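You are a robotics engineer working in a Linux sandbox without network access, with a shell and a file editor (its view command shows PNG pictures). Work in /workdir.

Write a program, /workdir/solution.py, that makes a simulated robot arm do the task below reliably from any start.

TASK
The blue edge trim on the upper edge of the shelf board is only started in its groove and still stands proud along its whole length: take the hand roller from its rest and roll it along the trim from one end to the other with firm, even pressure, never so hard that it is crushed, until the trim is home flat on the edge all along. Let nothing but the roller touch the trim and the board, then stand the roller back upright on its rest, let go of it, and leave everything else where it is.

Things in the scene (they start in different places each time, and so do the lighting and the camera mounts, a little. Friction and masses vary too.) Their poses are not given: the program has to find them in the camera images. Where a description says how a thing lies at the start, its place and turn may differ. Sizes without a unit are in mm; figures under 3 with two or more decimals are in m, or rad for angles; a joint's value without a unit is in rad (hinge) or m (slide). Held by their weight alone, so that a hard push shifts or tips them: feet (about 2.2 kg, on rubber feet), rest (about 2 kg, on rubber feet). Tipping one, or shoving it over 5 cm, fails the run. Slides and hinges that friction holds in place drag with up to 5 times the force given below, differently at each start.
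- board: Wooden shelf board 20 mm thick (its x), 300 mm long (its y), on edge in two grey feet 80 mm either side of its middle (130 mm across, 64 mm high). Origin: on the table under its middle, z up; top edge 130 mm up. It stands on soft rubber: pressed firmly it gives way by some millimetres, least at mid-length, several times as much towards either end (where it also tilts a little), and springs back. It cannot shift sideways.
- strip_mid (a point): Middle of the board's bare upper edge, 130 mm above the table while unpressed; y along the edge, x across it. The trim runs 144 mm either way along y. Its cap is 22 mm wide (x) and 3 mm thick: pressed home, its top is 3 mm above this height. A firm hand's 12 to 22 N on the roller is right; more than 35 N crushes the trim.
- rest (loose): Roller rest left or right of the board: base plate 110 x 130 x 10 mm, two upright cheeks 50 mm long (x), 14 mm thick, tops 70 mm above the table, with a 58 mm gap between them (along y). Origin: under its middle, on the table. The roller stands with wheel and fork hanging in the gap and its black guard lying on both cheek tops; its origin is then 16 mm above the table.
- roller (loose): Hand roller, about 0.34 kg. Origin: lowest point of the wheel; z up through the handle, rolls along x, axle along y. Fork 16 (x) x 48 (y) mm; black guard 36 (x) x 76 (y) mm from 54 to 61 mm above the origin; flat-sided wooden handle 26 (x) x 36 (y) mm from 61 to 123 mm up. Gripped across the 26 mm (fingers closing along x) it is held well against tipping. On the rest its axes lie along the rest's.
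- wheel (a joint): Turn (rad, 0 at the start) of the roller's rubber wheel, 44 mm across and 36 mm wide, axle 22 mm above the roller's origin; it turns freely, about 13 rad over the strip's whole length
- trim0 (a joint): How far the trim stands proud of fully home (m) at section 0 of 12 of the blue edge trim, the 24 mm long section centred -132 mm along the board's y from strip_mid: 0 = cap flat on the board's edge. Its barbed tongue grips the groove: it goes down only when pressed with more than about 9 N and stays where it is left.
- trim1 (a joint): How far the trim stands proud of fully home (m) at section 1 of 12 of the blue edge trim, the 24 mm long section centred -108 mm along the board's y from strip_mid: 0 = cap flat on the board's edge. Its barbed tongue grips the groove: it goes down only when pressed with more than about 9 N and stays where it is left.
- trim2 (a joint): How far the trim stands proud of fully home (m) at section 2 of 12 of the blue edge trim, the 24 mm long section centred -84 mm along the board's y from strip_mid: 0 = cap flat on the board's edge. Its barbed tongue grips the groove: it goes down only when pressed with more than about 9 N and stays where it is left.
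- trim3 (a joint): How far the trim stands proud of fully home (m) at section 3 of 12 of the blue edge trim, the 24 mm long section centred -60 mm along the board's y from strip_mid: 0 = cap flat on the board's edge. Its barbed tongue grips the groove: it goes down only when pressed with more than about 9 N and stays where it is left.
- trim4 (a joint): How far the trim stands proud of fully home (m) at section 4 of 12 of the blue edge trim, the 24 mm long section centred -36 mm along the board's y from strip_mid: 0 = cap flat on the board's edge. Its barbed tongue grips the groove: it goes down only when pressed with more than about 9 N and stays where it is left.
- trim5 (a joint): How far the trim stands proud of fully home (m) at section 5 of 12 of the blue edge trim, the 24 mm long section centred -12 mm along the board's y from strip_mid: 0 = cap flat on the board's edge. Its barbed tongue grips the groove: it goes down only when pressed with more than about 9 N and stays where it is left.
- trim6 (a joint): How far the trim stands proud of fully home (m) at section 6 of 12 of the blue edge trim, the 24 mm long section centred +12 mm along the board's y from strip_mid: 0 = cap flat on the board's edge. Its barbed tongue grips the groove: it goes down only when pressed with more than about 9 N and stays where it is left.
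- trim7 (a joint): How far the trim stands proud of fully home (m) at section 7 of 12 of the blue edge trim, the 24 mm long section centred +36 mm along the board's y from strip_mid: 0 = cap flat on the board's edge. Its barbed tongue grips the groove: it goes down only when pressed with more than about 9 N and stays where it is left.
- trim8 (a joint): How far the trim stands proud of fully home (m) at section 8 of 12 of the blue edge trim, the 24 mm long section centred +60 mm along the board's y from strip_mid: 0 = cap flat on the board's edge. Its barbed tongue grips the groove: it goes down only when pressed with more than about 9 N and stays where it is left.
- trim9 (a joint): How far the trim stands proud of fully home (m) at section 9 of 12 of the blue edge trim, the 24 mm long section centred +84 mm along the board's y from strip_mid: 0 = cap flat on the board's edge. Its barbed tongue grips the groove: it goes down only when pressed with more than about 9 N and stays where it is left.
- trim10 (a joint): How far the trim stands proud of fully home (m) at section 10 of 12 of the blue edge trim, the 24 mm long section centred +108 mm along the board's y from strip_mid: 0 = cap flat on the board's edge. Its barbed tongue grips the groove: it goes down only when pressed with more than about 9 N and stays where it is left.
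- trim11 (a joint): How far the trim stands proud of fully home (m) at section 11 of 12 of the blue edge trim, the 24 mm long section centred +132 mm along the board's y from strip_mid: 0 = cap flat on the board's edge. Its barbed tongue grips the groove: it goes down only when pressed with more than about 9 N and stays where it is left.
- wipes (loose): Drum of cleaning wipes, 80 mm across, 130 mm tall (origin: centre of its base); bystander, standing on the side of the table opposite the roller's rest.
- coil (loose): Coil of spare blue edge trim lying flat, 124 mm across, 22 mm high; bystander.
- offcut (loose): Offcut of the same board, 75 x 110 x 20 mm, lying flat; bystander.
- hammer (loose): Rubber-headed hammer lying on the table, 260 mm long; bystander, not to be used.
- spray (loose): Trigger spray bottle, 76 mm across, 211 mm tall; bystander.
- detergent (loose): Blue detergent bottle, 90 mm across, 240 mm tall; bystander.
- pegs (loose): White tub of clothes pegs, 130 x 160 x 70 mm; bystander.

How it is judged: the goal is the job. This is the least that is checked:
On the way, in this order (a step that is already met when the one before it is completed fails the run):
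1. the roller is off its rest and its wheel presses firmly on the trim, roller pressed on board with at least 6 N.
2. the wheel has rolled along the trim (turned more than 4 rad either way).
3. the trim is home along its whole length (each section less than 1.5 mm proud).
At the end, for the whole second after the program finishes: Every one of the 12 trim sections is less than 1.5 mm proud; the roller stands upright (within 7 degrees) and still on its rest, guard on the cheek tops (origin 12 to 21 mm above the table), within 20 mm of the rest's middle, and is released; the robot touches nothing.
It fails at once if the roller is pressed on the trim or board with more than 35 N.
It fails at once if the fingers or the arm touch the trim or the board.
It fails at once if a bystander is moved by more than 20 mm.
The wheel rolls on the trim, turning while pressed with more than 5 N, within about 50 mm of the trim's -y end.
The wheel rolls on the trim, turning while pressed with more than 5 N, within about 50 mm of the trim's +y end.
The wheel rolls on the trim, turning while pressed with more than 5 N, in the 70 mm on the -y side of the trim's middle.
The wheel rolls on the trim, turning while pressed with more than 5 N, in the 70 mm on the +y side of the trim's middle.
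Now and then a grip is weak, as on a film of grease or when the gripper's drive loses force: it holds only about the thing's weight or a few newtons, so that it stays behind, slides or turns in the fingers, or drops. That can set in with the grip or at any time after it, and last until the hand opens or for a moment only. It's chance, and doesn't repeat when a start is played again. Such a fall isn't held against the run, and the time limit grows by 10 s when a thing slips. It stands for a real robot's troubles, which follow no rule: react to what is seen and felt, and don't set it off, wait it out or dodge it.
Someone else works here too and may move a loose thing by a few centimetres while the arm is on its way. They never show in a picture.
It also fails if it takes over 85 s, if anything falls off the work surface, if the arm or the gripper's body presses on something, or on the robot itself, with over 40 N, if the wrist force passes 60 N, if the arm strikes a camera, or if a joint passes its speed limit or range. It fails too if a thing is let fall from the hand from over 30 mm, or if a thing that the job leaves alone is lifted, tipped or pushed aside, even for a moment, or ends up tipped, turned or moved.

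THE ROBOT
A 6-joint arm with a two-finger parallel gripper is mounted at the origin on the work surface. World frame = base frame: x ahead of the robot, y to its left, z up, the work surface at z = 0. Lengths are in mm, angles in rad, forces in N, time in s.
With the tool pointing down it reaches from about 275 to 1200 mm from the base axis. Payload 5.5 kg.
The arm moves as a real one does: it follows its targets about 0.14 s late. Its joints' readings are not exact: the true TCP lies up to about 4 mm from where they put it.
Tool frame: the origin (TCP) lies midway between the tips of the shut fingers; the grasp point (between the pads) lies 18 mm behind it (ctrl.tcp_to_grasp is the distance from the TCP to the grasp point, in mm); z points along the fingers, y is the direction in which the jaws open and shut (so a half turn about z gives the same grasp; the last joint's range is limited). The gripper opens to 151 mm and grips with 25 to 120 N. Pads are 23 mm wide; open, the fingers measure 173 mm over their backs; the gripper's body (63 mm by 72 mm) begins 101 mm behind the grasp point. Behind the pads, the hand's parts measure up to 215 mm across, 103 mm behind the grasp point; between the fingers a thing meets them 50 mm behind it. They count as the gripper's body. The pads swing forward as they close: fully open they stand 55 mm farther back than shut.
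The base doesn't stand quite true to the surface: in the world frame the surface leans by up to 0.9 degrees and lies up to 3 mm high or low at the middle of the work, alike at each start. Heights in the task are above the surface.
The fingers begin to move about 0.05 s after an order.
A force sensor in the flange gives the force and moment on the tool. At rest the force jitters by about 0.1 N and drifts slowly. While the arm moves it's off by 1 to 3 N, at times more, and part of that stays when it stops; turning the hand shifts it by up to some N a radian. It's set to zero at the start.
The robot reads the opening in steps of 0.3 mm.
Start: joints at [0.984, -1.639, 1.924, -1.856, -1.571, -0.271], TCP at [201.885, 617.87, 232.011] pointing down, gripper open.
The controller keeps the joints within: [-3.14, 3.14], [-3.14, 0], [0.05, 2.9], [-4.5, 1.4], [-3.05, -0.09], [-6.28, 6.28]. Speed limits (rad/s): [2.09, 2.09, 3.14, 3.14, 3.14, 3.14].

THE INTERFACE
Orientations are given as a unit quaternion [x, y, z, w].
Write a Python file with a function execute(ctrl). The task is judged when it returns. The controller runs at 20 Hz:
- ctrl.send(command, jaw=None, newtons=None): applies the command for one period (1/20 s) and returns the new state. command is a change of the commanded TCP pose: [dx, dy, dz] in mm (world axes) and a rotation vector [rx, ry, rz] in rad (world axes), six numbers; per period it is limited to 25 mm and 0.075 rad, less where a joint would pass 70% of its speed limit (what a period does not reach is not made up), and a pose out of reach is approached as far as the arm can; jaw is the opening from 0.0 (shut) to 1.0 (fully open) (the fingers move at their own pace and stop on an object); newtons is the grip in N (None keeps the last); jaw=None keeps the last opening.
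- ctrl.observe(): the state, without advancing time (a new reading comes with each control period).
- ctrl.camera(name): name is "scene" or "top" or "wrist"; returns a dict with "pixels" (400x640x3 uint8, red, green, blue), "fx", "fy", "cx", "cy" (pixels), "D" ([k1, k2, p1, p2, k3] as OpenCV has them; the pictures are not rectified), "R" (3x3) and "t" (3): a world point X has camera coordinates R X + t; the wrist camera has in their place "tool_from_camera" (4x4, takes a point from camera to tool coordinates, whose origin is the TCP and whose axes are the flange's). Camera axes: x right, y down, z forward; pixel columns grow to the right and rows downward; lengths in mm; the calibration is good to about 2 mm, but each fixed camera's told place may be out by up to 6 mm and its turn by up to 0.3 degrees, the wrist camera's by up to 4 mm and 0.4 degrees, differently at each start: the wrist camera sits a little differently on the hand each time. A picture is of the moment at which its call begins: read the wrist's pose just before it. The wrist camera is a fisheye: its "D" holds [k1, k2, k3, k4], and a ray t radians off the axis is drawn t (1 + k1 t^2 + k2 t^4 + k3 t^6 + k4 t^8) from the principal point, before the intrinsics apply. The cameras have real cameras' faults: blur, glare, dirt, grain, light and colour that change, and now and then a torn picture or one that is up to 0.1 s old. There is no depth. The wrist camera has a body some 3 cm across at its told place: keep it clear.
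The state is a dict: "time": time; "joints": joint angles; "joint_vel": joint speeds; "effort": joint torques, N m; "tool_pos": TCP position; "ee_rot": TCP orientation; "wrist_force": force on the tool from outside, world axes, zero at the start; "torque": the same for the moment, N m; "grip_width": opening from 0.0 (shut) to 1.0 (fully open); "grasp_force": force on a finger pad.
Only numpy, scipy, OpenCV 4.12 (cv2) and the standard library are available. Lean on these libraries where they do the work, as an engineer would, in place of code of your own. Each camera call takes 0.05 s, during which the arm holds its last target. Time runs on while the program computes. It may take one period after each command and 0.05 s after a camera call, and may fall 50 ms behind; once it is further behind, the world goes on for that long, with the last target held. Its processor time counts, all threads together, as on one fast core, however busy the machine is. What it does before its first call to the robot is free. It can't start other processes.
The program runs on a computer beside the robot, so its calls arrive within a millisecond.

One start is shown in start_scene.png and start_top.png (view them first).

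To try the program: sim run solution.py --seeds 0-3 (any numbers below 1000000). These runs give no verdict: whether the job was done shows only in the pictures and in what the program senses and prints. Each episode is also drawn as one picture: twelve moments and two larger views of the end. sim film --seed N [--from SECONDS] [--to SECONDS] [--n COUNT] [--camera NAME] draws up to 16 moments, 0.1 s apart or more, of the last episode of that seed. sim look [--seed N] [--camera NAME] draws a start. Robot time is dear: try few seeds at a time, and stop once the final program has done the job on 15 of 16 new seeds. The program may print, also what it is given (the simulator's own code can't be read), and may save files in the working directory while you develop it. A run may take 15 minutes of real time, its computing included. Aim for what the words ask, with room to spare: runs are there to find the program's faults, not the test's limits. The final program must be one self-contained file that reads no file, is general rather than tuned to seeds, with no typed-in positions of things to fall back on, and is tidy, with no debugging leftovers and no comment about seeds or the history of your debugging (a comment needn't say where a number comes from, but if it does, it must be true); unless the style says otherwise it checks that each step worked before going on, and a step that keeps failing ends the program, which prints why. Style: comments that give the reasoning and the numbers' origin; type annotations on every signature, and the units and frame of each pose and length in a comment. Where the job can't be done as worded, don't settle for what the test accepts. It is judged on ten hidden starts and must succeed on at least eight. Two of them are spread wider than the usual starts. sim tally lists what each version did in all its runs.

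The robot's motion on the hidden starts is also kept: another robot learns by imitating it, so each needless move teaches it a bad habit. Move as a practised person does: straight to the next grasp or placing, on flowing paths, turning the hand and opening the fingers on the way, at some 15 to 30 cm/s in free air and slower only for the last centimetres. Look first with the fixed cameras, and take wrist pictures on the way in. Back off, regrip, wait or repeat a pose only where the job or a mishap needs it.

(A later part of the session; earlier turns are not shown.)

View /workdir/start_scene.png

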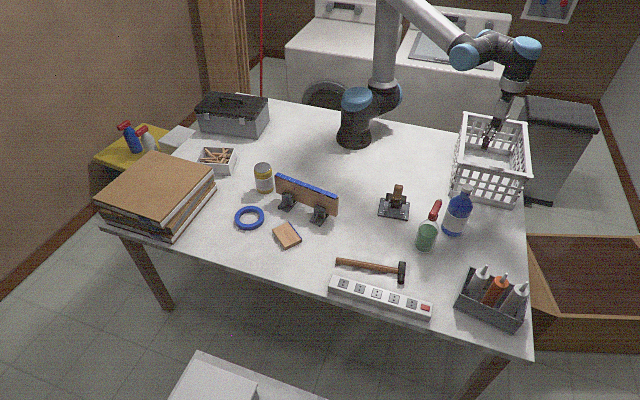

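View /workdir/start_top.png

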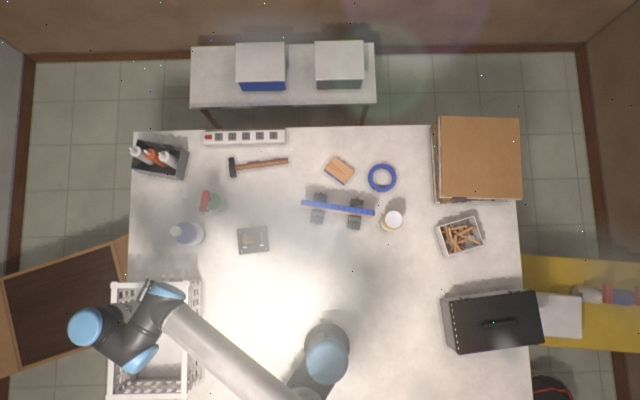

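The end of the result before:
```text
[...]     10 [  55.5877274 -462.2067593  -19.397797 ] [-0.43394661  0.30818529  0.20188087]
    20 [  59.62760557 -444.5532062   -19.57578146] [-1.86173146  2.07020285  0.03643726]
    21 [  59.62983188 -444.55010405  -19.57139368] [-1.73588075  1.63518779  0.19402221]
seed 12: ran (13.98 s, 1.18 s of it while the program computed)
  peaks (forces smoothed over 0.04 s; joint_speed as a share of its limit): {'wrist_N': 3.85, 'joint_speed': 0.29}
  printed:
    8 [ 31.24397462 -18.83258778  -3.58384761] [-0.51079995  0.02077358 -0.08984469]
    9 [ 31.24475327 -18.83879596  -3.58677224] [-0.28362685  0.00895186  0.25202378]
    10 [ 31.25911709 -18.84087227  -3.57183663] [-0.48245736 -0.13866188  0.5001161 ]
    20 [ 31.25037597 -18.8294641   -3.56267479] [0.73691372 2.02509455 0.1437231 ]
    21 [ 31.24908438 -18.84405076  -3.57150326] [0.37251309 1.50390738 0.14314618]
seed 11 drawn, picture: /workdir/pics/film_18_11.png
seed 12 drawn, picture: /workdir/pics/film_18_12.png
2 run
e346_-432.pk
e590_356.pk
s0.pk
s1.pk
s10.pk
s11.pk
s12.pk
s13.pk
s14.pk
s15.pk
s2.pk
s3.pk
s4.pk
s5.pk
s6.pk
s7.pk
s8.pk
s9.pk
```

```bash
cd /workdir; cat > v1.py <<'E'
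import pickle,cv2,numpy as np
tr,re,shots,log=pickle.load(open('d/e590_356.pk','rb'))
ims=[cv2.resize(shots[i][1]['pixels'][...,::-1],None,fx=1.5,fy=1.5,interpolation=cv2.INTER_CUBIC) for i in (6,8,9,10,20,21)]
cv2.imwrite('pics/a.png',np.vstack([np.hstack(ims[k:k+2]) for k in (0,2,4)]))
np.set_printoptions(precision=2,suppress=True,linewidth=200)
for q,s in log[:20]: print(round(s['time'],2),q,s['tool_pos'],s['wrist_force'])
E
python3 v1.py
```

View /workdir/pics/a.png

```text
1.28 [201.92 617.79 232.16] [201.88 617.86 231.99] [ 0.22  0.24 -0.11]
1.33 [202.2  617.24 233.13] [201.9  617.83 232.04] [ 0.04  0.24 -0.16]
1.38 [202.85 615.93 235.42] [201.97 617.63 232.28] [-0.12 -0.07 -0.65]
1.43 [203.95 613.74 239.26] [202.16 617.08 233.04] [-0.03  0.36 -0.44]
1.48 [205.47 610.68 244.61] [202.67 615.99 234.82] [-0.5   1.35 -1.34]
1.53 [207.38 606.87 251.27] [203.52 614.16 237.87] [-1.08  1.08 -1.43]
1.58 [209.56 602.52 258.89] [204.81 611.59 242.33] [-0.61  0.17 -1.06]
1.63 [211.87 597.88 267.01] [206.47 608.33 248.07] [-1.37  0.22 -0.76]
1.68 [214.19 593.24 275.13] [208.46 604.52 254.91] [-1.24  0.33  0.1 ]
1.73 [216.37 588.89 282.74] [210.64 600.33 262.47] [-0.85  0.   -0.29]
1.78 [218.27 585.08 289.41] [212.91 596.   270.27] [-0.3   0.21  0.03]
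1.83 [219.8  582.02 294.76] [215.12 591.79 277.89] [-0.38 -0.29  0.66]
1.88 [220.9  579.83 298.6 ] [217.1  587.93 284.86] [-0.17  0.05  0.93]
1.93 [221.55 578.52 300.89] [218.8  584.65 290.78] [-0.32 -0.29  1.08]
1.98 [221.83 577.97 301.85] [220.1  582.07 295.38] [ 0.34 -0.39  0.75]
2.03 [221.87 577.88 302.01] [221.01 580.25 298.59] [-0.19 -0.53  0.77]
2.13 [222.3  577.62 301.96] [221.79 578.5  301.44] [-0.35  0.15 -0.09]
2.18 [223.26 577.05 301.85] [221.98 578.13 301.82] [-0.34  0.43  0.06]
2.23 [225.03 575.98 301.65] [222.37 577.77 301.91] [-0.99  0.73 -0.05]
2.28 [227.78 574.32 301.34] [223.16 577.19 301.9 ] [-1.06  0.43  0.12]
```

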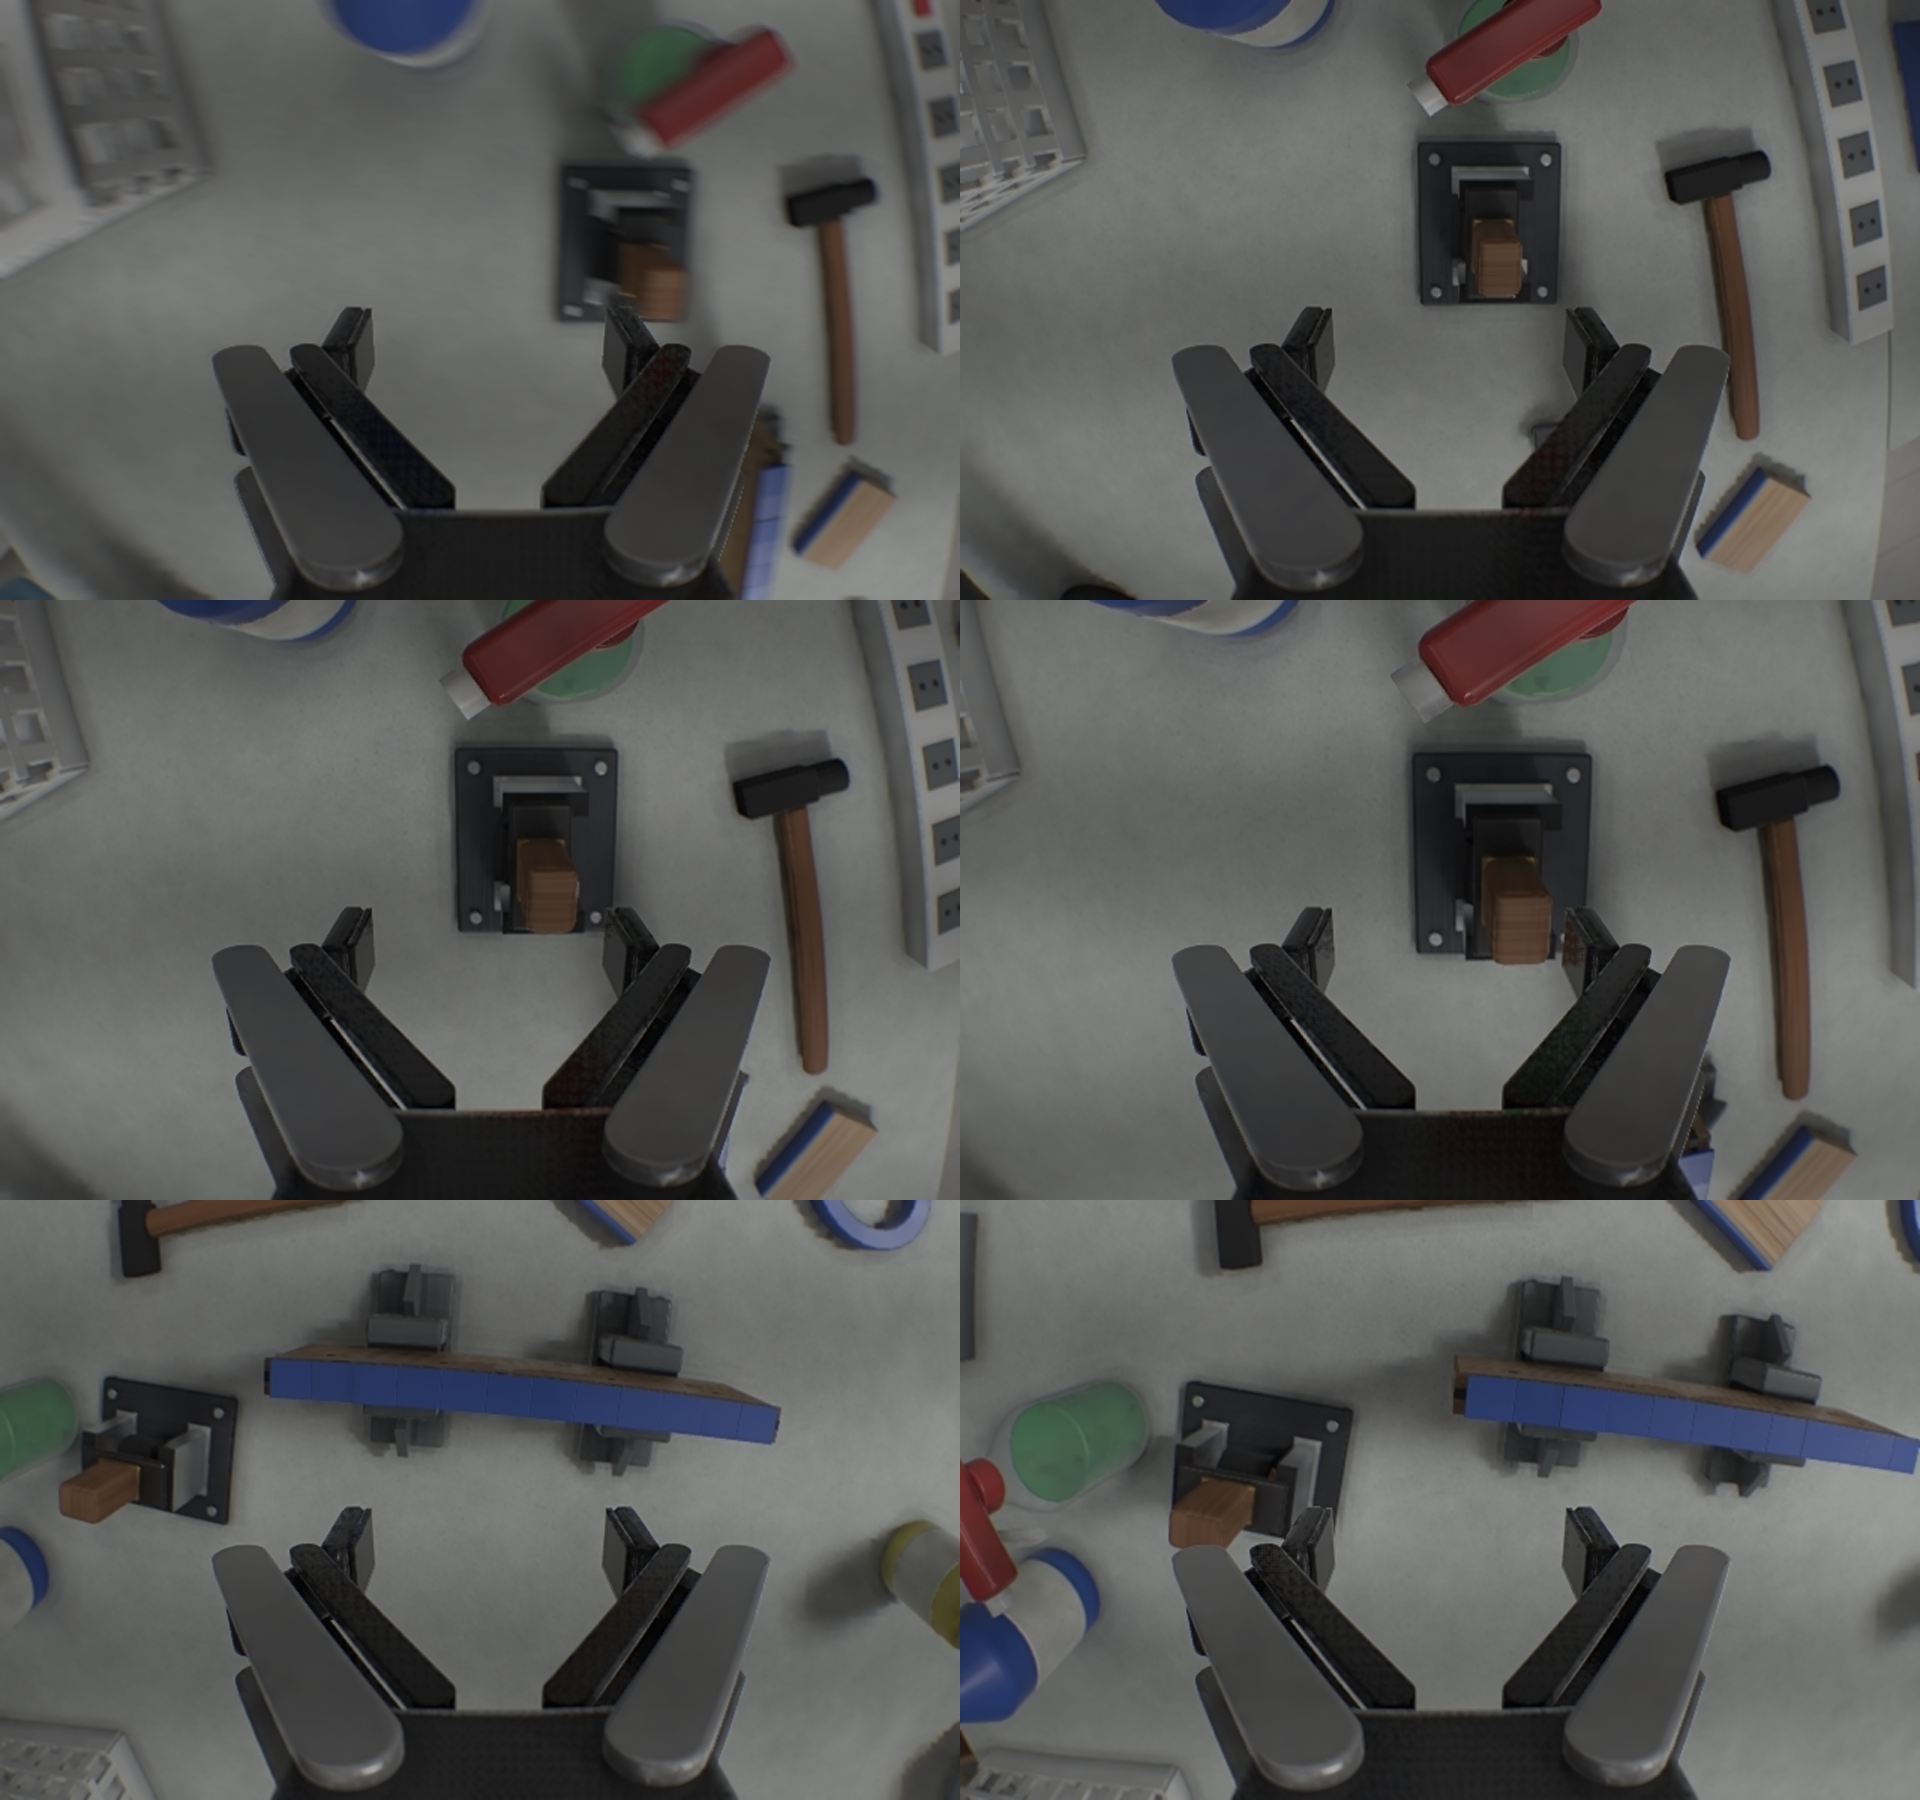

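```bash
cd /workdir; cat > p_vis.py <<'E'
"""Roll the blue edge trim home with the hand roller, then stand the roller back on its rest.

Units: mm, rad, N, s.  Unless a comment says otherwise, positions are in the world (robot base)
frame, and a "pose" is [x, y, z, yaw] in that frame: for a thing, its origin and the heading of its
x axis; for the hand, which points down, the TCP and the heading of the tool's x axis.
"""
from __future__ import annotations

from typing import Any, Callable, NamedTuple

import cv2
import numpy as np
from scipy.ndimage import gaussian_filter1d
from scipy.optimize import least_squares
from scipy.spatial.transform import Rotation

cv2.setNumThreads(1)  # all threads' time is charged, so more of them gain nothing

Array = np.ndarray

# Sizes from the task's description, mm.
PLATE_HALF = (55.0, 65.0)  # rest's base plate, along the rest's x and y
PLATE_TOP = 10.0           # above the table
CHEEK_TOP = 70.0           # above the table
SEATED = 16.0              # roller's origin above the table when it stands on the rest
GUARD_TOP = 61.0           # above the roller's origin
HANDLE_TOP = 123.0         # above the roller's origin
HANDLE_HALF = (13.0, 18.0)  # along the roller's x and y
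TRIM_HALF = (11.0, 144.0)  # along the board's x and y
TRIM_HOME = 133.0          # top of the pressed-home cap above the table
TRIM_PROUD = 137.0
JAW_SPAN = 151.0           # the gripper's full opening


class Failure(Exception):
    """A step could not be done; the message says why."""


def turn(yaw: float) -> Array:
    """3x3 rotation by yaw (rad) about z."""
    c, s = np.cos(yaw), np.sin(yaw)
    return np.array([[c, -s, 0.0], [s, c, 0.0], [0.0, 0.0, 1.0]])


def to_world(pose: Array, points: Any) -> Array:
    """World positions (mm) of points given in the frame of a thing at pose."""
    return np.asarray(points) @ turn(pose[3]).T + pose[:3]


def nearest_half_turn(yaw: float, near: float) -> float:
    """yaw plus the multiple of pi that brings it closest to near (rad)."""
    return near + (yaw - near + np.pi / 2) % np.pi - np.pi / 2


# ---------------------------------------------------------------------------------------- seeing

class View:
    """One picture and the place it was taken from."""

    def __init__(self, shot: dict[str, Any], state: dict[str, Any]) -> None:
        self.rgb = shot["pixels"]
        self.focal = np.array([shot["fx"], shot["fy"]])
        self.centre = np.array([shot["cx"], shot["cy"]])
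        self.lens = np.asarray(shot["D"])
        self.on_wrist = "tool_from_camera" in shot
        # axes: the camera's axes as columns, in the world; eye: its position in the world, mm.
        if self.on_wrist:
            mount = np.asarray(shot["tool_from_camera"])
            tool = Rotation.from_quat(state["ee_rot"]).as_matrix()
            self.axes, self.eye = tool @ mount[:3, :3], tool @ mount[:3, 3] + state["tool_pos"]
        else:
            self.axes = np.asarray(shot["R"]).T
            self.eye = -self.axes @ shot["t"]

    def project(self, points: Array) -> Array:
        """Pixels (column, row) of world points (..., 3).

        Written out because cv2's projectPoints also builds Jacobians, too slow for whole maps.
        """
        x, y, z = np.moveaxis((points - self.eye) @ self.axes, -1, 0)
        if self.on_wrist:
            radius = np.hypot(x, y) + 1e-9
            angle = np.arctan2(radius, z)
            scale = angle * np.polyval([*self.lens[::-1], 1.0], angle ** 2) / radius
            u, v = x * scale, y * scale
        else:
            k1, k2, p1, p2, k3 = self.lens
            x, y = x / z, y / z
            r2 = x * x + y * y
            scale = 1 + r2 * (k1 + r2 * (k2 + r2 * k3)) + 2 * p1 * y + 2 * p2 * x
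            u, v = x * scale + p2 * r2, y * scale + p1 * r2
        return np.stack([u, v], -1) * self.focal + self.centre

    def colours(self, pixels: Array) -> Array:
        """Interpolated RGB at a (rows, columns, 2) array of pixels."""
        return cv2.remap(self.rgb, pixels.astype(np.float32), None, cv2.INTER_LINEAR,
                         borderMode=cv2.BORDER_REPLICATE).astype(np.float32)

    def shows(self, pixels: Array, holding: bool) -> Array:
        """Which pixels lie in the picture and clear of the hand and of a roller it is holding."""
        u, v = pixels[..., 0], pixels[..., 1]
        inside = (u > 3) & (u < self.rgb.shape[1] - 4) & (v > 3) & (v < self.rgb.shape[0] - 4)
        if not self.on_wrist:
            return inside
        # Outlines read off wrist pictures, with some 10 px to spare for the camera's mounting.
        aside = np.abs(u - 326)
        if holding:
            return inside & ((v < 135) | ((aside > 46) & (v < 215)) | (aside > 170))
        return inside & ((v < 190) | ((aside < 58) & (v < 300)) | (aside > 200))


def darkness(rgb: Array) -> Array:
    """Logarithmic, so that a step in it is the same under any light."""
    return -np.log(rgb[..., 0] + rgb[..., 1] + rgb[..., 2] + 90)


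def blueness(rgb: Array) -> Array:
    """Blue less red as a share of the brightness; the 30 quiets the grain in dark parts."""
    return (rgb[..., 2] - rgb[..., 0]) / (rgb[..., 0] + rgb[..., 1] + rgb[..., 2] + 30)


def woodiness(rgb: Array) -> Array:
    """Wood is orange, the opposite of blue."""
    return -blueness(rgb)


class Face(NamedTuple):
    """A level rectangle, centred over a thing's origin, by which the thing is found."""
    half: tuple[float, float]        # half sizes along the thing's x and y, mm
    height: float                    # above the table, mm
    tint: Callable[[Array], Array]   # higher inside the rectangle than round it
    step: float                      # a drop in tint that makes a clear edge


PLATE = Face(PLATE_HALF, PLATE_TOP, darkness, 0.3)
TRIM = Face(TRIM_HALF, TRIM_PROUD, blueness, 0.08)
HANDLE = Face(HANDLE_HALF, SEATED + HANDLE_TOP, woodiness, 0.08)


def level_grid(middle: Any, reach: float, cell: float) -> Array:
    """World points of a level square map, reach mm either way of middle; rows run along x."""
    ticks = cell * np.arange(-round(reach / cell), round(reach / cell) + 1)
    x, y = np.meshgrid(ticks, ticks, indexing="ij")
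    return np.stack([x, y, np.zeros_like(x)], -1) + middle


def outline_scores(tint: Array, seen: Array, face: Face, yaw: float, cell: float) -> Array:
    """For each cell of a map (cell mm wide): how well, up to 1, face's outline fits round it at yaw."""
    size, mid = tint.shape, (len(tint) - 1) / 2
    spin = cv2.getRotationMatrix2D((mid, mid), -np.degrees(yaw), 1.0)
    tint = cv2.warpAffine(tint, spin, size, borderMode=cv2.BORDER_REPLICATE)
    seen = cv2.warpAffine(seen, spin, size, flags=cv2.INTER_NEAREST)
    total = np.zeros_like(tint)
    for axis in (0, 1):
        rise = np.clip((np.roll(tint, -1, axis) - np.roll(tint, 1, axis)) / face.step, -1, 1) * seen
        length = 2 * int(face.half[1 - axis] / cell) + 1
        side = cv2.blur(rise, (1, length) if axis else (length, 1))
        shift = round(face.half[axis] / cell)
        total += (np.roll(side, shift, axis) - np.roll(side, -shift, axis)) * np.sqrt(face.half[1 - axis])
    total /= 2 * np.sqrt(face.half).sum()
    return cv2.warpAffine(total, spin, size, flags=cv2.INTER_NEAREST | cv2.WARP_INVERSE_MAP)


def search(view: View, face: Face, middle: Any, reach: float, yaws: Array, holding: bool = False,
           weight: Array | float = 1.0) -> tuple[Array, float]:
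    """Best pose, and its score, for face within reach mm of the world point middle on the table."""
    grid = level_grid(middle, reach, CELL)
    pixels = view.project(grid + [0, 0, face.height])
    tint, seen = face.tint(view.colours(pixels)), view.shows(pixels, holding).astype(np.float32)
    best = np.zeros(4), -np.inf
    for yaw in yaws:
        scores = outline_scores(tint, seen, face, yaw, CELL) * weight
        peak = np.unravel_index(scores.argmax(), scores.shape)
        if scores[peak] > best[1]:
            best = np.append(grid[peak], yaw), float(scores[peak])
    return best


CELL = 3.65


def fit_outline(view: View, face: Face, guess: Array, holding: bool = False, zw: float = 0.3) -> tuple[Array, float]:
    """Refine a thing's pose on face's edges; also gives the share of the outline that was found."""
    points, normals = [], []  # in the thing's frame, mm
    for axis, normal in enumerate(np.eye(3)[:2]):
        span = face.half[1 - axis] - 5  # corners are rounded
        for along in np.linspace(-span, span, int(np.clip(span / 3, 6, 24))):
            for sign in (-1, 1):
                points.append(sign * face.half[axis] * normal + along * np.eye(3)[1 - axis] + [0, 0, face.height])
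                normals.append(sign * normal)
    points, normals = np.array(points), np.array(normals)
    pose, share = guess, 0.0
    for window in (10.0, 6.0):  # mm searched either side of each edge
        offsets = np.arange(-window, window + 0.1, 0.25)
        pixels = view.project(to_world(pose, points[:, None] + offsets[:, None] * normals[:, None]))
        rgb = view.colours(pixels)
        tint = face.tint(rgb)
        # Blur mixes colours linearly, so the edge is placed on the colours and not on the tint.
        inside = np.einsum("ijk,ik->ij", rgb, rgb[:, :8].mean(1) - rgb[:, -8:].mean(1))
        drop = -gaussian_filter1d(tint, 4, order=1, mode="nearest")
        slope = -gaussian_filter1d(inside, 4, order=1, mode="nearest")
        edge = np.where(drop > 0.5 * drop.max(1, keepdims=True), slope, -np.inf).argmax(1)
        found = view.shows(pixels, holding).all(1) & (tint[:, :8].mean(1) - tint[:, -8:].mean(1) > 0.3 * face.step)
        if found.sum() < 10:
            return guess, 0.0
        target = pixels[found, edge[found]]
        run = view.project(to_world(pose, points + np.cross(normals, [0, 0, 1]))) - pixels[:, len(offsets) // 2]
        across = (run[:, ::-1] * [1, -1] / np.linalg.norm(run, axis=1, keepdims=True))[found]

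        def misfit(trial: Array) -> Array:
            """Edge errors in pixels, then a weak pull to the guess for what the edges leave open."""
            error = ((view.project(to_world(trial, points[found])) - target) * across).sum(1)
            return np.append(error, (trial - guess) * [0.02, 0.02, zw, 1.0])

        fit = least_squares(misfit, pose, loss="soft_l1", f_scale=0.7, x_scale=[1, 1, 1, 0.01], max_nfev=8, ftol=1e-3)
        pose, share = fit.x, float((np.abs(fit.fun[:-4]) < 1.5).sum() / len(points))
    return pose, share


def survey(top: View, scene: View) -> tuple[Array, Array, float, float]:
    middle, reach = [600.0, 0.0, 0.0], 620.0
    board, a = search(top, TRIM, middle, 450, np.radians(np.arange(-90, 90, 4)))
    grid = level_grid(middle, reach, CELL)
    weight = (np.linalg.norm(grid - board[:3], axis=-1) > 130).astype(np.float32)
    for view, height in ((top, HANDLE.height - 10), (scene, HANDLE.height - 25)):
        wood = woodiness(view.colours(view.project(grid + [0, 0, height])))
        spot = cv2.dilate(cv2.blur(wood, (6, 6)) - cv2.blur(wood, (21, 21)), np.ones((5, 5)))
        weight *= np.clip(0.6 + spot / 0.06, 0.6, 1.0)
    rest, b = search(top, PLATE, middle, reach, np.radians(np.arange(-90, 90, 7.5)), weight=weight)
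    return board, rest, a, b
E
cat > t1.py <<'E'
from p_vis import *
import pickle,time
np.set_printoptions(precision=2,suppress=True,linewidth=200)
for i in range(16):
    o=pickle.load(open(f'd/s{i}.pk','rb')); v=View(o['top'][0],0); t=time.time()
    b,r,sa,sb=survey(v,View(o['scene'][0],0));t=time.time()-t
    print(i,b,r,round(sa,2),round(sb,2),round(t,2),*fit_outline(v,TRIM,b,zw=3),fit_outline(v,PLATE,r,zw=3)[0])
tr,re,shots,log=pickle.load(open('d/e590_356.pk','rb'))
for i,(s,sh) in enumerate(shots):
    v=View(sh,s);t=time.time()
    p,sc=search(v,PLATE,[*re[:2],0],150,re[2]+np.radians(np.arange(-24,25,6)));q,f=fit_outline(v,PLATE,p,zw=.05);t=time.time()-t
    h,g=fit_outline(v,HANDLE,q,zw=3)
    p,sc2=search(v,TRIM,[*tr[:2],0],190,tr[2]+np.radians(np.arange(-6,7,2)));b,f2=fit_outline(v,TRIM,p,zw=.05)
    print(i,s['tool_pos'],round(sc,2),q,round(f,2),h,round(g,2),round(t,3),b,round(sc2,2),round(f2,2))
E
python3 t1.py
```

```text
0 [446.7  -47.45   0.    -0.31] [359.1  335.8    0.     0.13] 0.89 0.92 0.13 [446.4  -46.32   0.02  -0.29] 1.0 [361.11 336.1    0.     0.18]
1 [530.65  10.95   0.     0.24] [450.35 266.45   0.    -0.13] 0.95 0.96 0.11 [528.74  13.34   0.02   0.27] 1.0 [452.19 267.94  -0.    -0.06]
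2 [505.1  -91.25   0.    -0.24] [428.45 273.75   0.    -0.39] 0.98 0.99 0.1 [506.15 -94.85   0.02  -0.24] 1.0 [427.57 270.7   -0.    -0.36]
3 [ 432.1  -113.15    0.      0.03] [406.55 233.6    0.    -0.26] 0.98 0.99 0.1 [ 434.41 -111.58    0.02    0.05] 1.0 [406.28 233.02   0.    -0.27]
4 [556.2    3.65   0.    -0.24] [468.6  332.15   0.    -0.26] 0.96 0.99 0.1 [553.91   4.74   0.01  -0.25] 1.0 [468.98 334.84  -0.01  -0.27]
5 [607.3  29.2   0.   -0.1] [ 468.6  -350.4     0.     -0.39] 0.97 0.99 0.1 [607.5   32.65   0.01  -0.13] 1.0 [ 466.14 -348.9    -0.     -0.36]
6 [490.5  -32.85   0.    -0.03] [ 443.05 -343.1     0.     -0.13] 0.95 1.0 0.1 [487.67 -32.42   0.02  -0.07] 1.0 [ 444.99 -345.34    0.01   -0.13]
7 [665.7   69.35   0.    -0.17] [596.35 350.4    0.     0.26] 0.98 1.0 0.1 [665.38  69.11   0.02  -0.16] 1.0 [596.6  351.8   -0.     0.26]
8 [421.15  29.2    0.     0.17] [ 384.65 -372.3     0.     -0.13] 0.97 0.99 0.1 [421.97  27.9    0.02   0.17] 1.0 [ 384.57 -374.51    0.01   -0.11]
9 [643.8  -14.6    0.     0.17] [ 552.55 -302.95    0.      0.39] 0.98 0.98 0.11 [644.08 -12.25   0.02   0.17] 1.0 [ 551.42 -302.79    0.      0.33]
10 [596.35 -43.8    0.    -0.24] [472.25 346.75   0.     0.26] 0.96 0.99 0.1 [594.27 -44.76   0.02  -0.21] 1.0 [473.05 346.74  -0.     0.27]
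11 [ 428.45 -113.15    0.     -0.31] [ 344.5  -430.7     0.     -0.26] 0.63 0.92 0.1 [ 425.42 -114.95    0.01   -0.28] 1.0 [ 346.07 -430.01   -0.     -0.3 ]
12 [618.25  58.4    0.    -0.17] [589.05 357.7    0.    -0.26] 0.98 0.99 0.1 [617.2   59.79   0.02  -0.19] 1.0 [589.3  356.11   0.    -0.31]
13 [457.65  25.55   0.    -0.1 ] [377.35 339.45   0.    -0.39] 0.93 0.97 0.12 [454.49  30.9    0.01  -0.14] 1.0 [379.31 341.83   0.01  -0.4 ]
14 [523.35 -18.25   0.     0.24] [ 428.45 -335.8     0.      0.13] 0.97 0.99 0.11 [520.69 -18.06   0.02   0.22] 1.0 [ 427.23 -336.97    0.      0.18]
15 [479.55 -14.6    0.    -0.24] [ 391.95 -408.8     0.     -0.13] 0.97 1.0 0.1 [481.55 -14.77   0.02  -0.27] 1.0 [ 392.43 -407.63    0.01   -0.13]
0 [221.01 580.25 298.59] 0.79 [581.63 358.66   5.28  -0.31] 0.74 [581.63 358.66   5.28  -0.31] 0.0 0.009 [543.04 255.2    3.8   -0.21] 0.3 0.23
1 [223.16 577.19 301.9 ] 0.78 [581.55 358.69   5.85  -0.32] 0.71 [581.55 358.69   5.85  -0.32] 0.0 0.008 [462.9  252.17  11.72  -0.21] 0.32 0.1
2 [240.02 567.04 300.01] 0.76 [583.56 357.29   3.3   -0.31] 0.65 [583.56 357.29   3.3   -0.31] 0.0 0.008 [475.65 251.8    0.    -0.21] 0.28 0.0
3 [286.5  539.38 294.74] 0.68 [591.84 352.62   5.89  -0.32] 0.64 [586.87 359.24   5.88  -0.51] 0.71 0.008 [626.97 185.81  25.9   -0.16] 0.39 0.32
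4 [351.63 500.34 287.36] 0.55 [580.99 360.06  20.37  -0.31] 0.46 [580.99 360.06  20.37  -0.31] 0.0 0.008 [637.27 194.84   8.14  -0.16] 0.58 0.45
5 [423.56 457.03 279.14] 0.53 [592.48 349.65 -16.34  -0.3 ] 0.51 [592.48 349.65 -16.34  -0.3 ] 0.0 0.008 [637.92 228.55  18.43  -0.2 ] 0.51 0.38
6 [490.12 416.69 271.5 ] 0.69 [589.12 351.72  -7.28  -0.3 ] 0.67 [589.12 351.72  -7.28  -0.3 ] 0.0 0.008 [664.12 288.33  37.74  -0.04] 0.26 0.35
7 [537.84 387.61 265.96] 0.86 [587.15 353.25   1.68  -0.3 ] 0.76 [584.54 354.16   1.71  -0.3 ] 0.46 0.008 [734.8  204.35   0.    -0.28] 0.26 0.0
8 [558.76 374.84 263.57] 0.92 [588.07 352.78   0.5   -0.3 ] 0.9 [583.04 355.05   0.5   -0.15] 0.75 0.008 [745.75 215.3    0.    -0.28] 0.21 0.0
9 [558.75 374.83 203.57] 0.86 [588.06 353.06   2.81  -0.31] 0.89 [583.62 357.09   2.81  -0.21] 0.42 0.008 [762.69 186.46 -52.37  -0.24] 0.23 0.07
10 [558.75 374.84 163.57] 0.78 [588.33 353.3    1.51  -0.31] 0.72 [583.54 358.27   1.49  -0.1 ] 0.25 0.008 [729.26 173.14 -18.64  -0.41] 0.2 0.05
11 [559.14 374.98 249.15] 0.9 [587.8  352.79   1.08  -0.31] 0.89 [583.22 354.39   1.12  -0.2 ] 0.62 0.009 [772.95 213.05 -63.41  -0.14] 0.23 0.07
12 [558.87 373.69 253.54] 0.92 [587.74 352.97   1.7   -0.31] 0.88 [583.4  354.78   1.72  -0.22] 0.71 0.008 [745.75 233.55   0.    -0.17] 0.24 0.0
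13 [560.18 359.86 253.57] 0.96 [588.33 352.81  -0.28  -0.3 ] 0.93 [584.13 355.45  -0.24  -0.25] 0.71 0.008 [744.66 218.65   0.28  -0.01] 0.26 0.25
14 [563.74 323.46 253.56] 0.99 [588.93 353.8    2.77  -0.31] 0.93 [585.59 353.95   2.79  -0.27] 0.83 0.008 [ 685.8  -122.25  -14.53   -0.32] 0.32 0.18
15 [569.2  267.2  253.61] 0.96 [589.97 351.89   2.63  -0.31] 0.81 [589.57 350.49   2.7   -0.35] 0.5 0.008 [ 584.67 -110.12    2.18   -0.19] 0.42 0.17
16 [575.42 202.26 253.6 ] 0.94 [590.49 352.11  -5.25  -0.3 ] 0.69 [588.33 349.74  -5.17  -0.24] 0.25 0.008 [617.65  57.94   9.56  -0.19] 0.7 0.65
17 [581.02 142.99 253.61] 0.77 [591.7  348.86   3.45  -0.3 ] 0.67 [589.95 347.06   3.46  -0.3 ] 0.5 0.008 [617.1   52.98   6.81  -0.19] 0.88 0.73
18 [584.84 101.74 253.58] 0.7 [589.57 349.93  -0.73  -0.29] 0.69 [587.45 351.17  -0.7   -0.29] 0.58 0.008 [616.95  52.72   8.72  -0.19] 0.94 0.97
19 [586.52  83.48 253.57] 0.67 [589.01 349.45   1.04  -0.3 ] 0.67 [586.9  350.03   1.07  -0.27] 0.54 0.008 [617.02  52.17  10.26  -0.19] 0.93 0.97
20 [586.75  80.84 253.56] 0.65 [588.9  349.68   0.85  -0.3 ] 0.65 [586.85 350.27   0.87  -0.28] 0.54 0.008 [617.    52.21  10.42  -0.19] 0.92 0.97
21 [609.32 208.85 228.57] 0.57 [591.92 349.15  12.7   -0.3 ] 0.51 [591.92 349.15  12.7   -0.3 ] 0.0 0.008 [617.67  54.42   6.97  -0.19] 0.89 0.85
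```

```bash
cd /workdir; cat > p_arm.py <<'E'


def handle_offset(view: View, rest: Array) -> Array | None:
    """Where the handle stands from the rest's middle ([x, y, 0] mm, rest's frame); None if unseen.

    The middle of the wood-coloured patch is matched to the middle of the handle's outline.
    """
    corners = np.array([[i * HANDLE_HALF[0], j * HANDLE_HALF[1], SEATED + z]
                        for i in (-1, 1) for j in (-1, 1) for z in (GUARD_TOP, HANDLE_TOP - 3)])

    def outline(offset: Any) -> tuple[Array, float]:
        """Centroid and area (pixels) of the handle's outline at an [x, y] offset."""
        hull = cv2.convexHull(view.project(to_world(rest, corners + [*offset, 0])).astype(np.float32))
        m = cv2.moments(hull)
        return np.array([m["m10"], m["m01"]]) / m["m00"], m["m00"]

    expected, area = outline((0, 0))
    reach = int(1.5 * np.sqrt(area))
    rgb = cv2.getRectSubPix(view.rgb, (2 * reach + 1,) * 2, tuple(expected)).astype(np.float32)
    orange = cv2.GaussianBlur(rgb[..., 0] - rgb[..., 2], (0, 0), 1.2)
    low, high = np.percentile(orange, (40, 95))  # the handle fills a ninth of the window
    _, _, stats, centroids = cv2.connectedComponentsWithStats((orange > low + 0.4 * (high - low)).astype(np.uint8))
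    if high - low < 10 or len(stats) < 2:
        return None
    patch = 1 + stats[1:, cv2.CC_STAT_AREA].argmax()
    if not 0.65 < stats[patch, cv2.CC_STAT_AREA] / area < 1.35:
        return None
    fit = least_squares(lambda offset: outline(offset - 100)[0] - expected - (centroids[patch] - reach),
                        [100.0, 100.0], diff_step=0.01, max_nfev=3)
    return np.append(fit.x - 100, 0.0)


# ---------------------------------------------------------------------------------------- moving

PERIOD = 0.05       # s, the controller's
CRUISE = 280.0      # mm/s in free air
TURN_RATE = 1.2     # rad/s; the controller allows 1.5
RAMP = 0.45         # s to gather or lose speed


def pointing_down(yaw: float) -> Rotation:
    """Tool orientation in the world with the fingers straight down and the x axis heading yaw."""
    return Rotation.from_euler("xz", [np.pi, yaw])


class Stroke(NamedTuple):
    """One smooth change of the hand's pose.  Strokes add up, so overlapping ones round a corner."""
    change: Array    # [dx, dy, dz, dyaw], world
    bow: Array       # likewise: how far the path is bowed out at half way
    start: float     # s, on the arm's clock
    duration: float  # s

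    def at(self, clock: float) -> Array:
        """The change made by that time: cosine ramps of speed either side of a cruise."""
        t = float(np.clip(clock - self.start, 0, self.duration))
        ramp = min(RAMP, self.duration / 2)
        edge = min(t, self.duration - t)
        way = edge - ramp / 2 if edge > ramp else (edge - ramp / np.pi * np.sin(np.pi * edge / ramp)) / 2
        share = way / (self.duration - ramp)
        if t > self.duration / 2:
            share = 1 - share
        return share * self.change + 4 * share * (1 - share) * self.bow


class Arm:
    """Streams smooth motion to the controller and keeps the latest readings."""

    def __init__(self, ctrl: Any) -> None:
        self.ctrl = ctrl
        self.state = ctrl.observe()
        self.sent = self.pose       # hand pose last commanded
        self.goal = self.pose       # hand pose once all strokes have run
        self.strokes: list[Stroke] = []
        self.clock = 0.0            # s of planned motion played so far
        self.opening = JAW_SPAN     # mm, as ordered
        self.tare = np.zeros(3)     # wrist force that counts as none, N, world axes

    @property
    def pose(self) -> Array:
        """The hand's measured pose."""
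        x_axis = Rotation.from_quat(self.state["ee_rot"]).apply([1, 0, 0])
        return np.append(self.state["tool_pos"], np.arctan2(x_axis[1], x_axis[0]))

    @property
    def force(self) -> Array:
        """Force on the hand from outside less the tare, N, world axes."""
        return self.state["wrist_force"] - self.tare

    @property
    def time_left(self) -> float:
        """Seconds until the planned motion ends."""
        return max([s.start + s.duration - self.clock for s in self.strokes], default=0.0)

    def plan(self, change: Any, duration: float, delay: float = 0.0, bow: Any = (0, 0, 0, 0)) -> None:
        """Add a stroke of change ([dx, dy, dz, dyaw], world) that begins delay s from now."""
        self.strokes.append(Stroke(np.array(change, float), np.array(bow, float), self.clock + delay, duration))
        self.goal = self.goal + change

    def halt(self) -> None:
        """Drop whatever motion is still planned."""
        self.strokes, self.goal = [], self.sent.copy()

    def step(self) -> None:
        """Play one control period."""
        self.clock += PERIOD
        self.strokes = [s for s in self.strokes if s.start + s.duration > self.clock + 1e-6]
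        move = self.goal - sum(s.change - s.at(self.clock) for s in self.strokes) - self.sent
        # The controller silently drops what exceeds its limits for a period (25 mm, 0.075 rad,
        # 0.073 rad of the base joint, 0.11 rad of the last), so stay inside them and catch up later.
        x, y = self.sent[:2]
        swing = (x * move[1] - y * move[0]) / (x * x + y * y)
        move /= max(1.0, np.linalg.norm(move[:3]) / 22, abs(move[3]) / 0.07, abs(swing) / 0.058,
                    abs(swing - move[3]) / 0.095)
        self.state = self.ctrl.send([*move[:3], 0.0, 0.0, move[3]], self.opening / JAW_SPAN, GRIP)
        self.sent = self.sent + move

    def run(self, extra: float = 0.0) -> None:
        """Play the planned motion to its end and extra s more (less, if negative)."""
        for _ in range(round((self.time_left + extra) / PERIOD)):
            self.step()

    def look(self, camera: str) -> View:
        """Take a picture; planned motion makes up afterwards for the period this takes."""
        state = self.ctrl.observe()
        view = View(self.ctrl.camera(camera), state)
        self.clock += PERIOD
        return view
E
cat > p_ex.py <<'E'
GRIP=80.
def travel(arm,goal,height,rise_first):
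    d=goal-arm.goal; a=arm.goal[:2]; 
    T=max(np.hypot(*d[:2])/CRUISE,abs(d[3])/TURN_RATE)+RAMP
    mid=a+d[:2]/2; bow=mid/np.linalg.norm(mid)*max(0,380-np.linalg.norm(mid))
    up=height-arm.goal[2]
    arm.plan([0,0,up,0],abs(up)/CRUISE+RAMP)
    arm.plan([d[0],d[1],0,d[3]],T,rise_first,[*bow,0,0])
    dn=goal[2]-height
    arm.plan([0,0,dn,0],abs(dn)/150+RAMP,rise_first+T-.45)
def execute(ctrl):
    np.set_printoptions(precision=2,suppress=True,linewidth=200)
    arm=Arm(ctrl); top=arm.look('top'); board,rest,_,_=survey(top,arm.look('scene'))
    board=fit_outline(top,TRIM,board,zw=3)[0]; rest=fit_outline(top,PLATE,rest,zw=3)[0]; print(board,rest)
    arm.opening=70
    off=np.array([0,0,90,np.pi/2])
    travel(arm,rest+off+[0,0,70,0],275,.1)
    arm.run(-.9)
    for i in range(5):
        v=arm.look('wrist'); p,sc=search(v,PLATE,rest[:3],150,rest[3]+np.radians(np.arange(-24,25,6)));rest,f=fit_outline(v,PLATE,p,zw=.05)
        print('rest',arm.pose,rest,sc,f,handle_offset(v,rest))
        arm.plan(rest+off+[0,0,70,0]-arm.goal,.4)
        for _ in range(3): arm.step()
    arm.plan([0,0,-70,0],1); arm.run(.1); arm.look('wrist'); arm.opening=0
    arm.run(1.2); arm.look('wrist'); grasp=arm.goal.copy()
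    sg=np.sign(rest[1]-board[1])
    travel(arm,np.append(to_world(board,[0,sg*132,74+160]),board[3]),255,.45)
    arm.run(-1.8);arm.look('wrist')
    arm.run(-.5)
    for i in range(4):
        v=arm.look('wrist'); p,sc=search(v,TRIM,board[:3],190,board[3]+np.radians(np.arange(-4,5,2)),True);b,f=fit_outline(v,TRIM,p,True,zw=.05)
        print('board',b,sc,f,fit_outline(v,TRIM,p,True,zw=3)[0])
        for _ in range(3): arm.step()
    board=b
    arm.plan(np.append(to_world(board,[0,sg*132,74+152]),board[3])-arm.goal,.5);arm.run(.2)
    arm.tare=arm.state['wrist_force']
    while arm.force[2]<2 and arm.goal[2]>195: arm.goal=arm.goal-[0,0,.5,0];arm.step()
    print('touch',arm.pose)
    def press():
        arm.goal=arm.goal-[0,0,np.clip(.025*(18-arm.force[2]),-1,.5),0];arm.step()
    for _ in range(50): press()
    arm.look('wrist')
    for k in (-1,1):
        arm.plan([*(turn(board[3])@[0,k*sg*264,0]),0],8);n=0
        while arm.time_left>0:
            press();n+=1
            if n%40==0: arm.look('wrist')
    arm.plan([0,0,15,0],2);arm.run()
    travel(arm,grasp+[0,0,70,0],255,.2);arm.run(-.9)
    for i in range(5):
        v=arm.look('wrist'); p,sc=search(v,PLATE,rest[:3],150,rest[3]+np.radians(np.arange(-24,25,6)),True);r,f=fit_outline(v,PLATE,p,True,zw=.05)
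        print('rest',arm.pose,r,sc,f)
        for _ in range(3): arm.step()
    arm.plan((r-rest)*[1,1,0,1],.5);arm.run();arm.plan([0,0,-62,0],1.2);arm.run();arm.tare=arm.state['wrist_force']
    while arm.force[2]<3 and arm.goal[2]>grasp[2]-12: arm.goal=arm.goal-[0,0,.4,0];arm.step()
    print(arm.pose-grasp, arm.pose-arm.sent)
    arm.look('wrist');arm.opening=70;arm.run(.7);arm.plan([0,0,100,0],1);arm.run(.2);arm.look('wrist')
E
cat > p_log.py <<'E'

_exec=execute
class _P:
    def __init__(s,c): s.c=c;s.log=[];s.shots=[];s.tcp_to_grasp=c.tcp_to_grasp
    def observe(s): return s.c.observe()
    def send(s,cmd,jaw=None,newtons=None):
        st=s.c.send(cmd,jaw,newtons); s.log.append((cmd,jaw,st)); return st
    def camera(s,n):
        st=s.c.observe();sh=s.c.camera(n);s.shots.append((n,st,sh));return sh
def execute(ctrl):
    import pickle
    np.set_printoptions(precision=2,suppress=True,linewidth=200)
    p=_P(ctrl)
    try: _exec(p)
    finally:
        tag=int(abs(p.shots[0][2]['t'][0])*1e4)%100000
        pickle.dump((p.log,p.shots),open(f'/workdir/d/t{tag}.pk','wb')); print('TAG',tag)
E
cat > go.sh <<'E'
#!/bin/bash
# go.sh program seeds : run with logging, logs in d/r<seed>.pk
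cat $1 p_log.py > dev.py; sim run dev.py --seeds $2 > out.txt 2>&1; grep -v -e TAG -e 'printed:' out.txt
awk '/^seed [0-9]+:/{s=$2;sub(":","",s)} /TAG/{print "mv d/t"$2".pk d/r"s".pk"}' out.txt | sh
E
chmod +x go.sh; cat p_vis.py p_arm.py p_ex.py > ex2.py; ./go.sh ex2.py 0-2; python3 -c "import matplotlib"
```

```text
seed 0: ran (40.29 s, 0.09 s of it while the program computed)
  peaks (forces smoothed over 0.04 s; joint_speed as a share of its limit): {'wrist_N': 22.83, 'joint_speed': 0.32}
    [446.4  -46.32   0.02  -0.29] [361.11 336.1    0.     0.18]
    rest [349.93 356.84 271.71   1.71] [358.31 326.07  -7.93   0.19] 0.9483985304832458 0.8611111111111112 [-5.87  4.35  0.  ]
    rest [360.14 338.62 254.5    1.74] [358.36 327.34  -8.33   0.2 ] 0.9946861267089844 0.875 [-5.38  3.17  0.  ]
    rest [360.06 330.96 221.83   1.75] [357.46 328.76  -4.08   0.19] 0.9932430982589722 0.8611111111111112 [-5.4   3.64  0.  ]
    rest [358.7  327.25 188.31   1.76] [357.78 329.01  -4.19   0.2 ] 0.9677925109863281 0.8194444444444444 [-5.54  3.66  0.  ]
    rest [357.93 328.13 164.9    1.77] [358.36 327.87  -4.38   0.2 ] 0.9167536497116089 0.6944444444444444 [-5.58  4.86  0.  ]
    board [439.65 -60.97  -2.78  -0.27] 0.8653882145881653 0.6666666666666666 [440.75 -58.43   0.01  -0.27]
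    board [440.13 -56.1    1.61  -0.27] 0.8027968406677246 0.6833333333333333 [439.39 -57.39   0.03  -0.27]
    board [439.12 -55.78   1.25  -0.28] 0.7874643802642822 0.75 [438.52 -56.74   0.02  -0.28]
    board [439.37 -55.36   2.02  -0.28] 0.7921933531761169 0.7666666666666667 [438.27 -56.97   0.03  -0.28]
    touch [476.26  71.4  212.14  -0.28]
    rest [370.01 302.51 254.29   1.57] [355.99 328.51  -8.44   0.19] 0.6729462742805481 0.6805555555555556
    rest [361.32 321.96 245.65   1.72] [356.99 328.4   -7.5    0.19] 0.6352061629295349 0.5416666666666666
    rest [358.73 327.65 221.33   1.77] [357.5  329.01  -5.37   0.2 ] 0.7247120141983032 0.5555555555555556
    rest [358.53 327.94 191.64   1.77] [357.49 329.91  -5.71   0.19] 0.7823511362075806 0.6111111111111112
    rest [358.18 327.81 166.27   1.77] [357.75 330.12  -4.89   0.19] 0.7278820276260376 0.7638888888888888
    [-0.83  2.15  0.44 -0.01] [-0.22 -0.1   0.84  0.  ]
seed 1: ran (39.75 s, 0.1 s of it while the program computed)
  peaks (forces smoothed over 0.04 s; joint_speed as a share of its limit): {'wrist_N': 24.14, 'joint_speed': 0.31}
    [528.74  13.34   0.02   0.27] [452.19 267.94  -0.    -0.06]
    rest [440.88 284.5  270.65   1.49] [456.22 253.31   0.25  -0.08] 0.9566949605941772 0.8611111111111112 [-0.   -2.08  0.  ]
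    rest [451.52 269.46 252.12   1.5 ] [455.33 253.27  -0.16  -0.07] 0.9877936244010925 0.9166666666666666 [ 0.51 -3.14  0.  ]
    rest [454.72 260.1  223.34   1.5 ] [455.28 253.21  -0.98  -0.07] 0.981422483921051 0.9305555555555556 [ 0.91 -2.74  0.  ]
    rest [456.03 253.78 193.35   1.5 ] [455.21 253.61  -0.63  -0.07] 0.9820678234100342 0.875 [ 1.41 -2.28  0.  ]
    rest [455.36 253.25 168.56   1.5 ] [455.35 253.79   1.26  -0.07] 0.9339994192123413 0.7916666666666666 [ 1.35 -0.88  0.  ]
    board [536.06 -11.25  -2.12   0.29] 0.7810110449790955 0.5833333333333334 [535.98  -8.91   0.02   0.29]
    board [534.48  -4.97   2.75   0.29] 0.8250685930252075 0.7333333333333333 [534.67  -7.62   0.02   0.29]
    board [533.73   2.39  10.11   0.27] 0.8045048713684082 0.8 [533.7   -7.3    0.07   0.27]
    board [533.83   2.44  10.2    0.27] 0.8064879775047302 0.8 [533.73  -7.49   0.07   0.27]
    touch [498.28 129.65 214.74   0.27]
    rest [462.77 231.97 254.3    1.28] [457.2  254.32  15.79  -0.06] 0.6737607717514038 0.625
    rest [457.38 248.35 246.5    1.44] [457.02 254.02  16.    -0.07] 0.6444981694221497 0.5694444444444444
    rest [455.66 253.49 222.86   1.49] [456.61 253.95  11.28  -0.07] 0.7643426656723022 0.5555555555555556
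    rest [455.44 253.8  193.35   1.5 ] [456.82 254.13  11.69  -0.07] 0.782058835029602 0.6805555555555556
    rest [455.11 253.73 169.61   1.5 ] [455.84 253.99   3.04  -0.08] 0.7148168683052063 0.6111111111111112
    [ 0.18  0.12  1.19 -0.  ] [-0.3  -0.08  0.79  0.  ]
seed 2: ran (43.0 s, 0.1 s of it while the program computed)
  peaks (forces smoothed over 0.04 s; joint_speed as a share of its limit): {'wrist_N': 24.25, 'joint_speed': 0.27}
    [506.15 -94.85   0.02  -0.24] [427.57 270.7   -0.    -0.36]
    rest [417.74 286.64 270.22   1.21] [421.76 262.3  -10.52  -0.36] 0.9794526696205139 0.9444444444444444 [-0.54  0.98  0.  ]
    rest [426.95 272.23 250.9    1.21] [421.42 263.46  -4.18  -0.35] 0.9964803457260132 0.8055555555555556 [-0.31  2.25  0.  ]
    rest [424.94 266.31 216.55   1.21] [421.19 263.68  -4.6   -0.35] 0.997070848941803 0.7916666666666666 [-0.15  1.98  0.  ]
    rest [421.9  263.25 185.32   1.21] [421.34 264.57  -2.61  -0.35] 0.9818146824836731 0.8194444444444444 [-0.05  2.    0.  ]
    rest [421.38 263.6  164.05   1.22] [421.17 264.58  -3.66  -0.36] 0.9125297665596008 0.6666666666666666 [-0.2   2.73  0.  ]
    board [ 496.54 -100.56    9.46   -0.24] 0.8854917883872986 0.7333333333333333 [ 492.9  -110.26    0.02   -0.24]
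    board [500.41 -93.01  17.74  -0.25] 0.8331111073493958 0.7666666666666667 [ 492.22 -108.41    0.07   -0.25]
    board [509.3  -79.52  34.34  -0.25] 0.7965142726898193 0.7333333333333333 [ 492.32 -107.44    0.14   -0.25]
    board [509.68 -79.5   34.21  -0.25] 0.7972092628479004 0.7333333333333333 [ 492.26 -107.59    0.14   -0.25]
    touch [542.15  48.5  210.74  -0.25]
    rest [434.31 241.18 253.5    1.05] [419.45 264.51 -17.9   -0.36] 0.703831672668457 0.6388888888888888
    rest [423.81 260.25 241.53   1.18] [420.37 262.8   -7.88  -0.35] 0.6364434957504272 0.4722222222222222
    rest [421.47 264.43 215.18   1.21] [420.28 261.59  -5.83  -0.36] 0.7611833214759827 0.5416666666666666
    rest [421.26 264.61 185.56   1.21] [421.43 264.74  -5.12  -0.35] 0.7736818194389343 0.6388888888888888
    rest [420.82 264.5  163.06   1.21] [420.66 262.52  -4.3   -0.35] 0.7298500537872314 0.6527777777777778
    [-0.84 -2.14  0.74  0.  ] [-0.33 -0.07  0.74 -0.  ]
seed 0 drawn, picture: /workdir/pics/film_21_0.png
seed 1 drawn, picture: /workdir/pics/film_21_1.png
seed 2 drawn, picture: /workdir/pics/film_21_2.png
3 run
Traceback (most recent call last):
  File "<string>", line 1, in <module>
    import matplotlib
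ModuleNotFoundError: No module named 'matplotlib'
```

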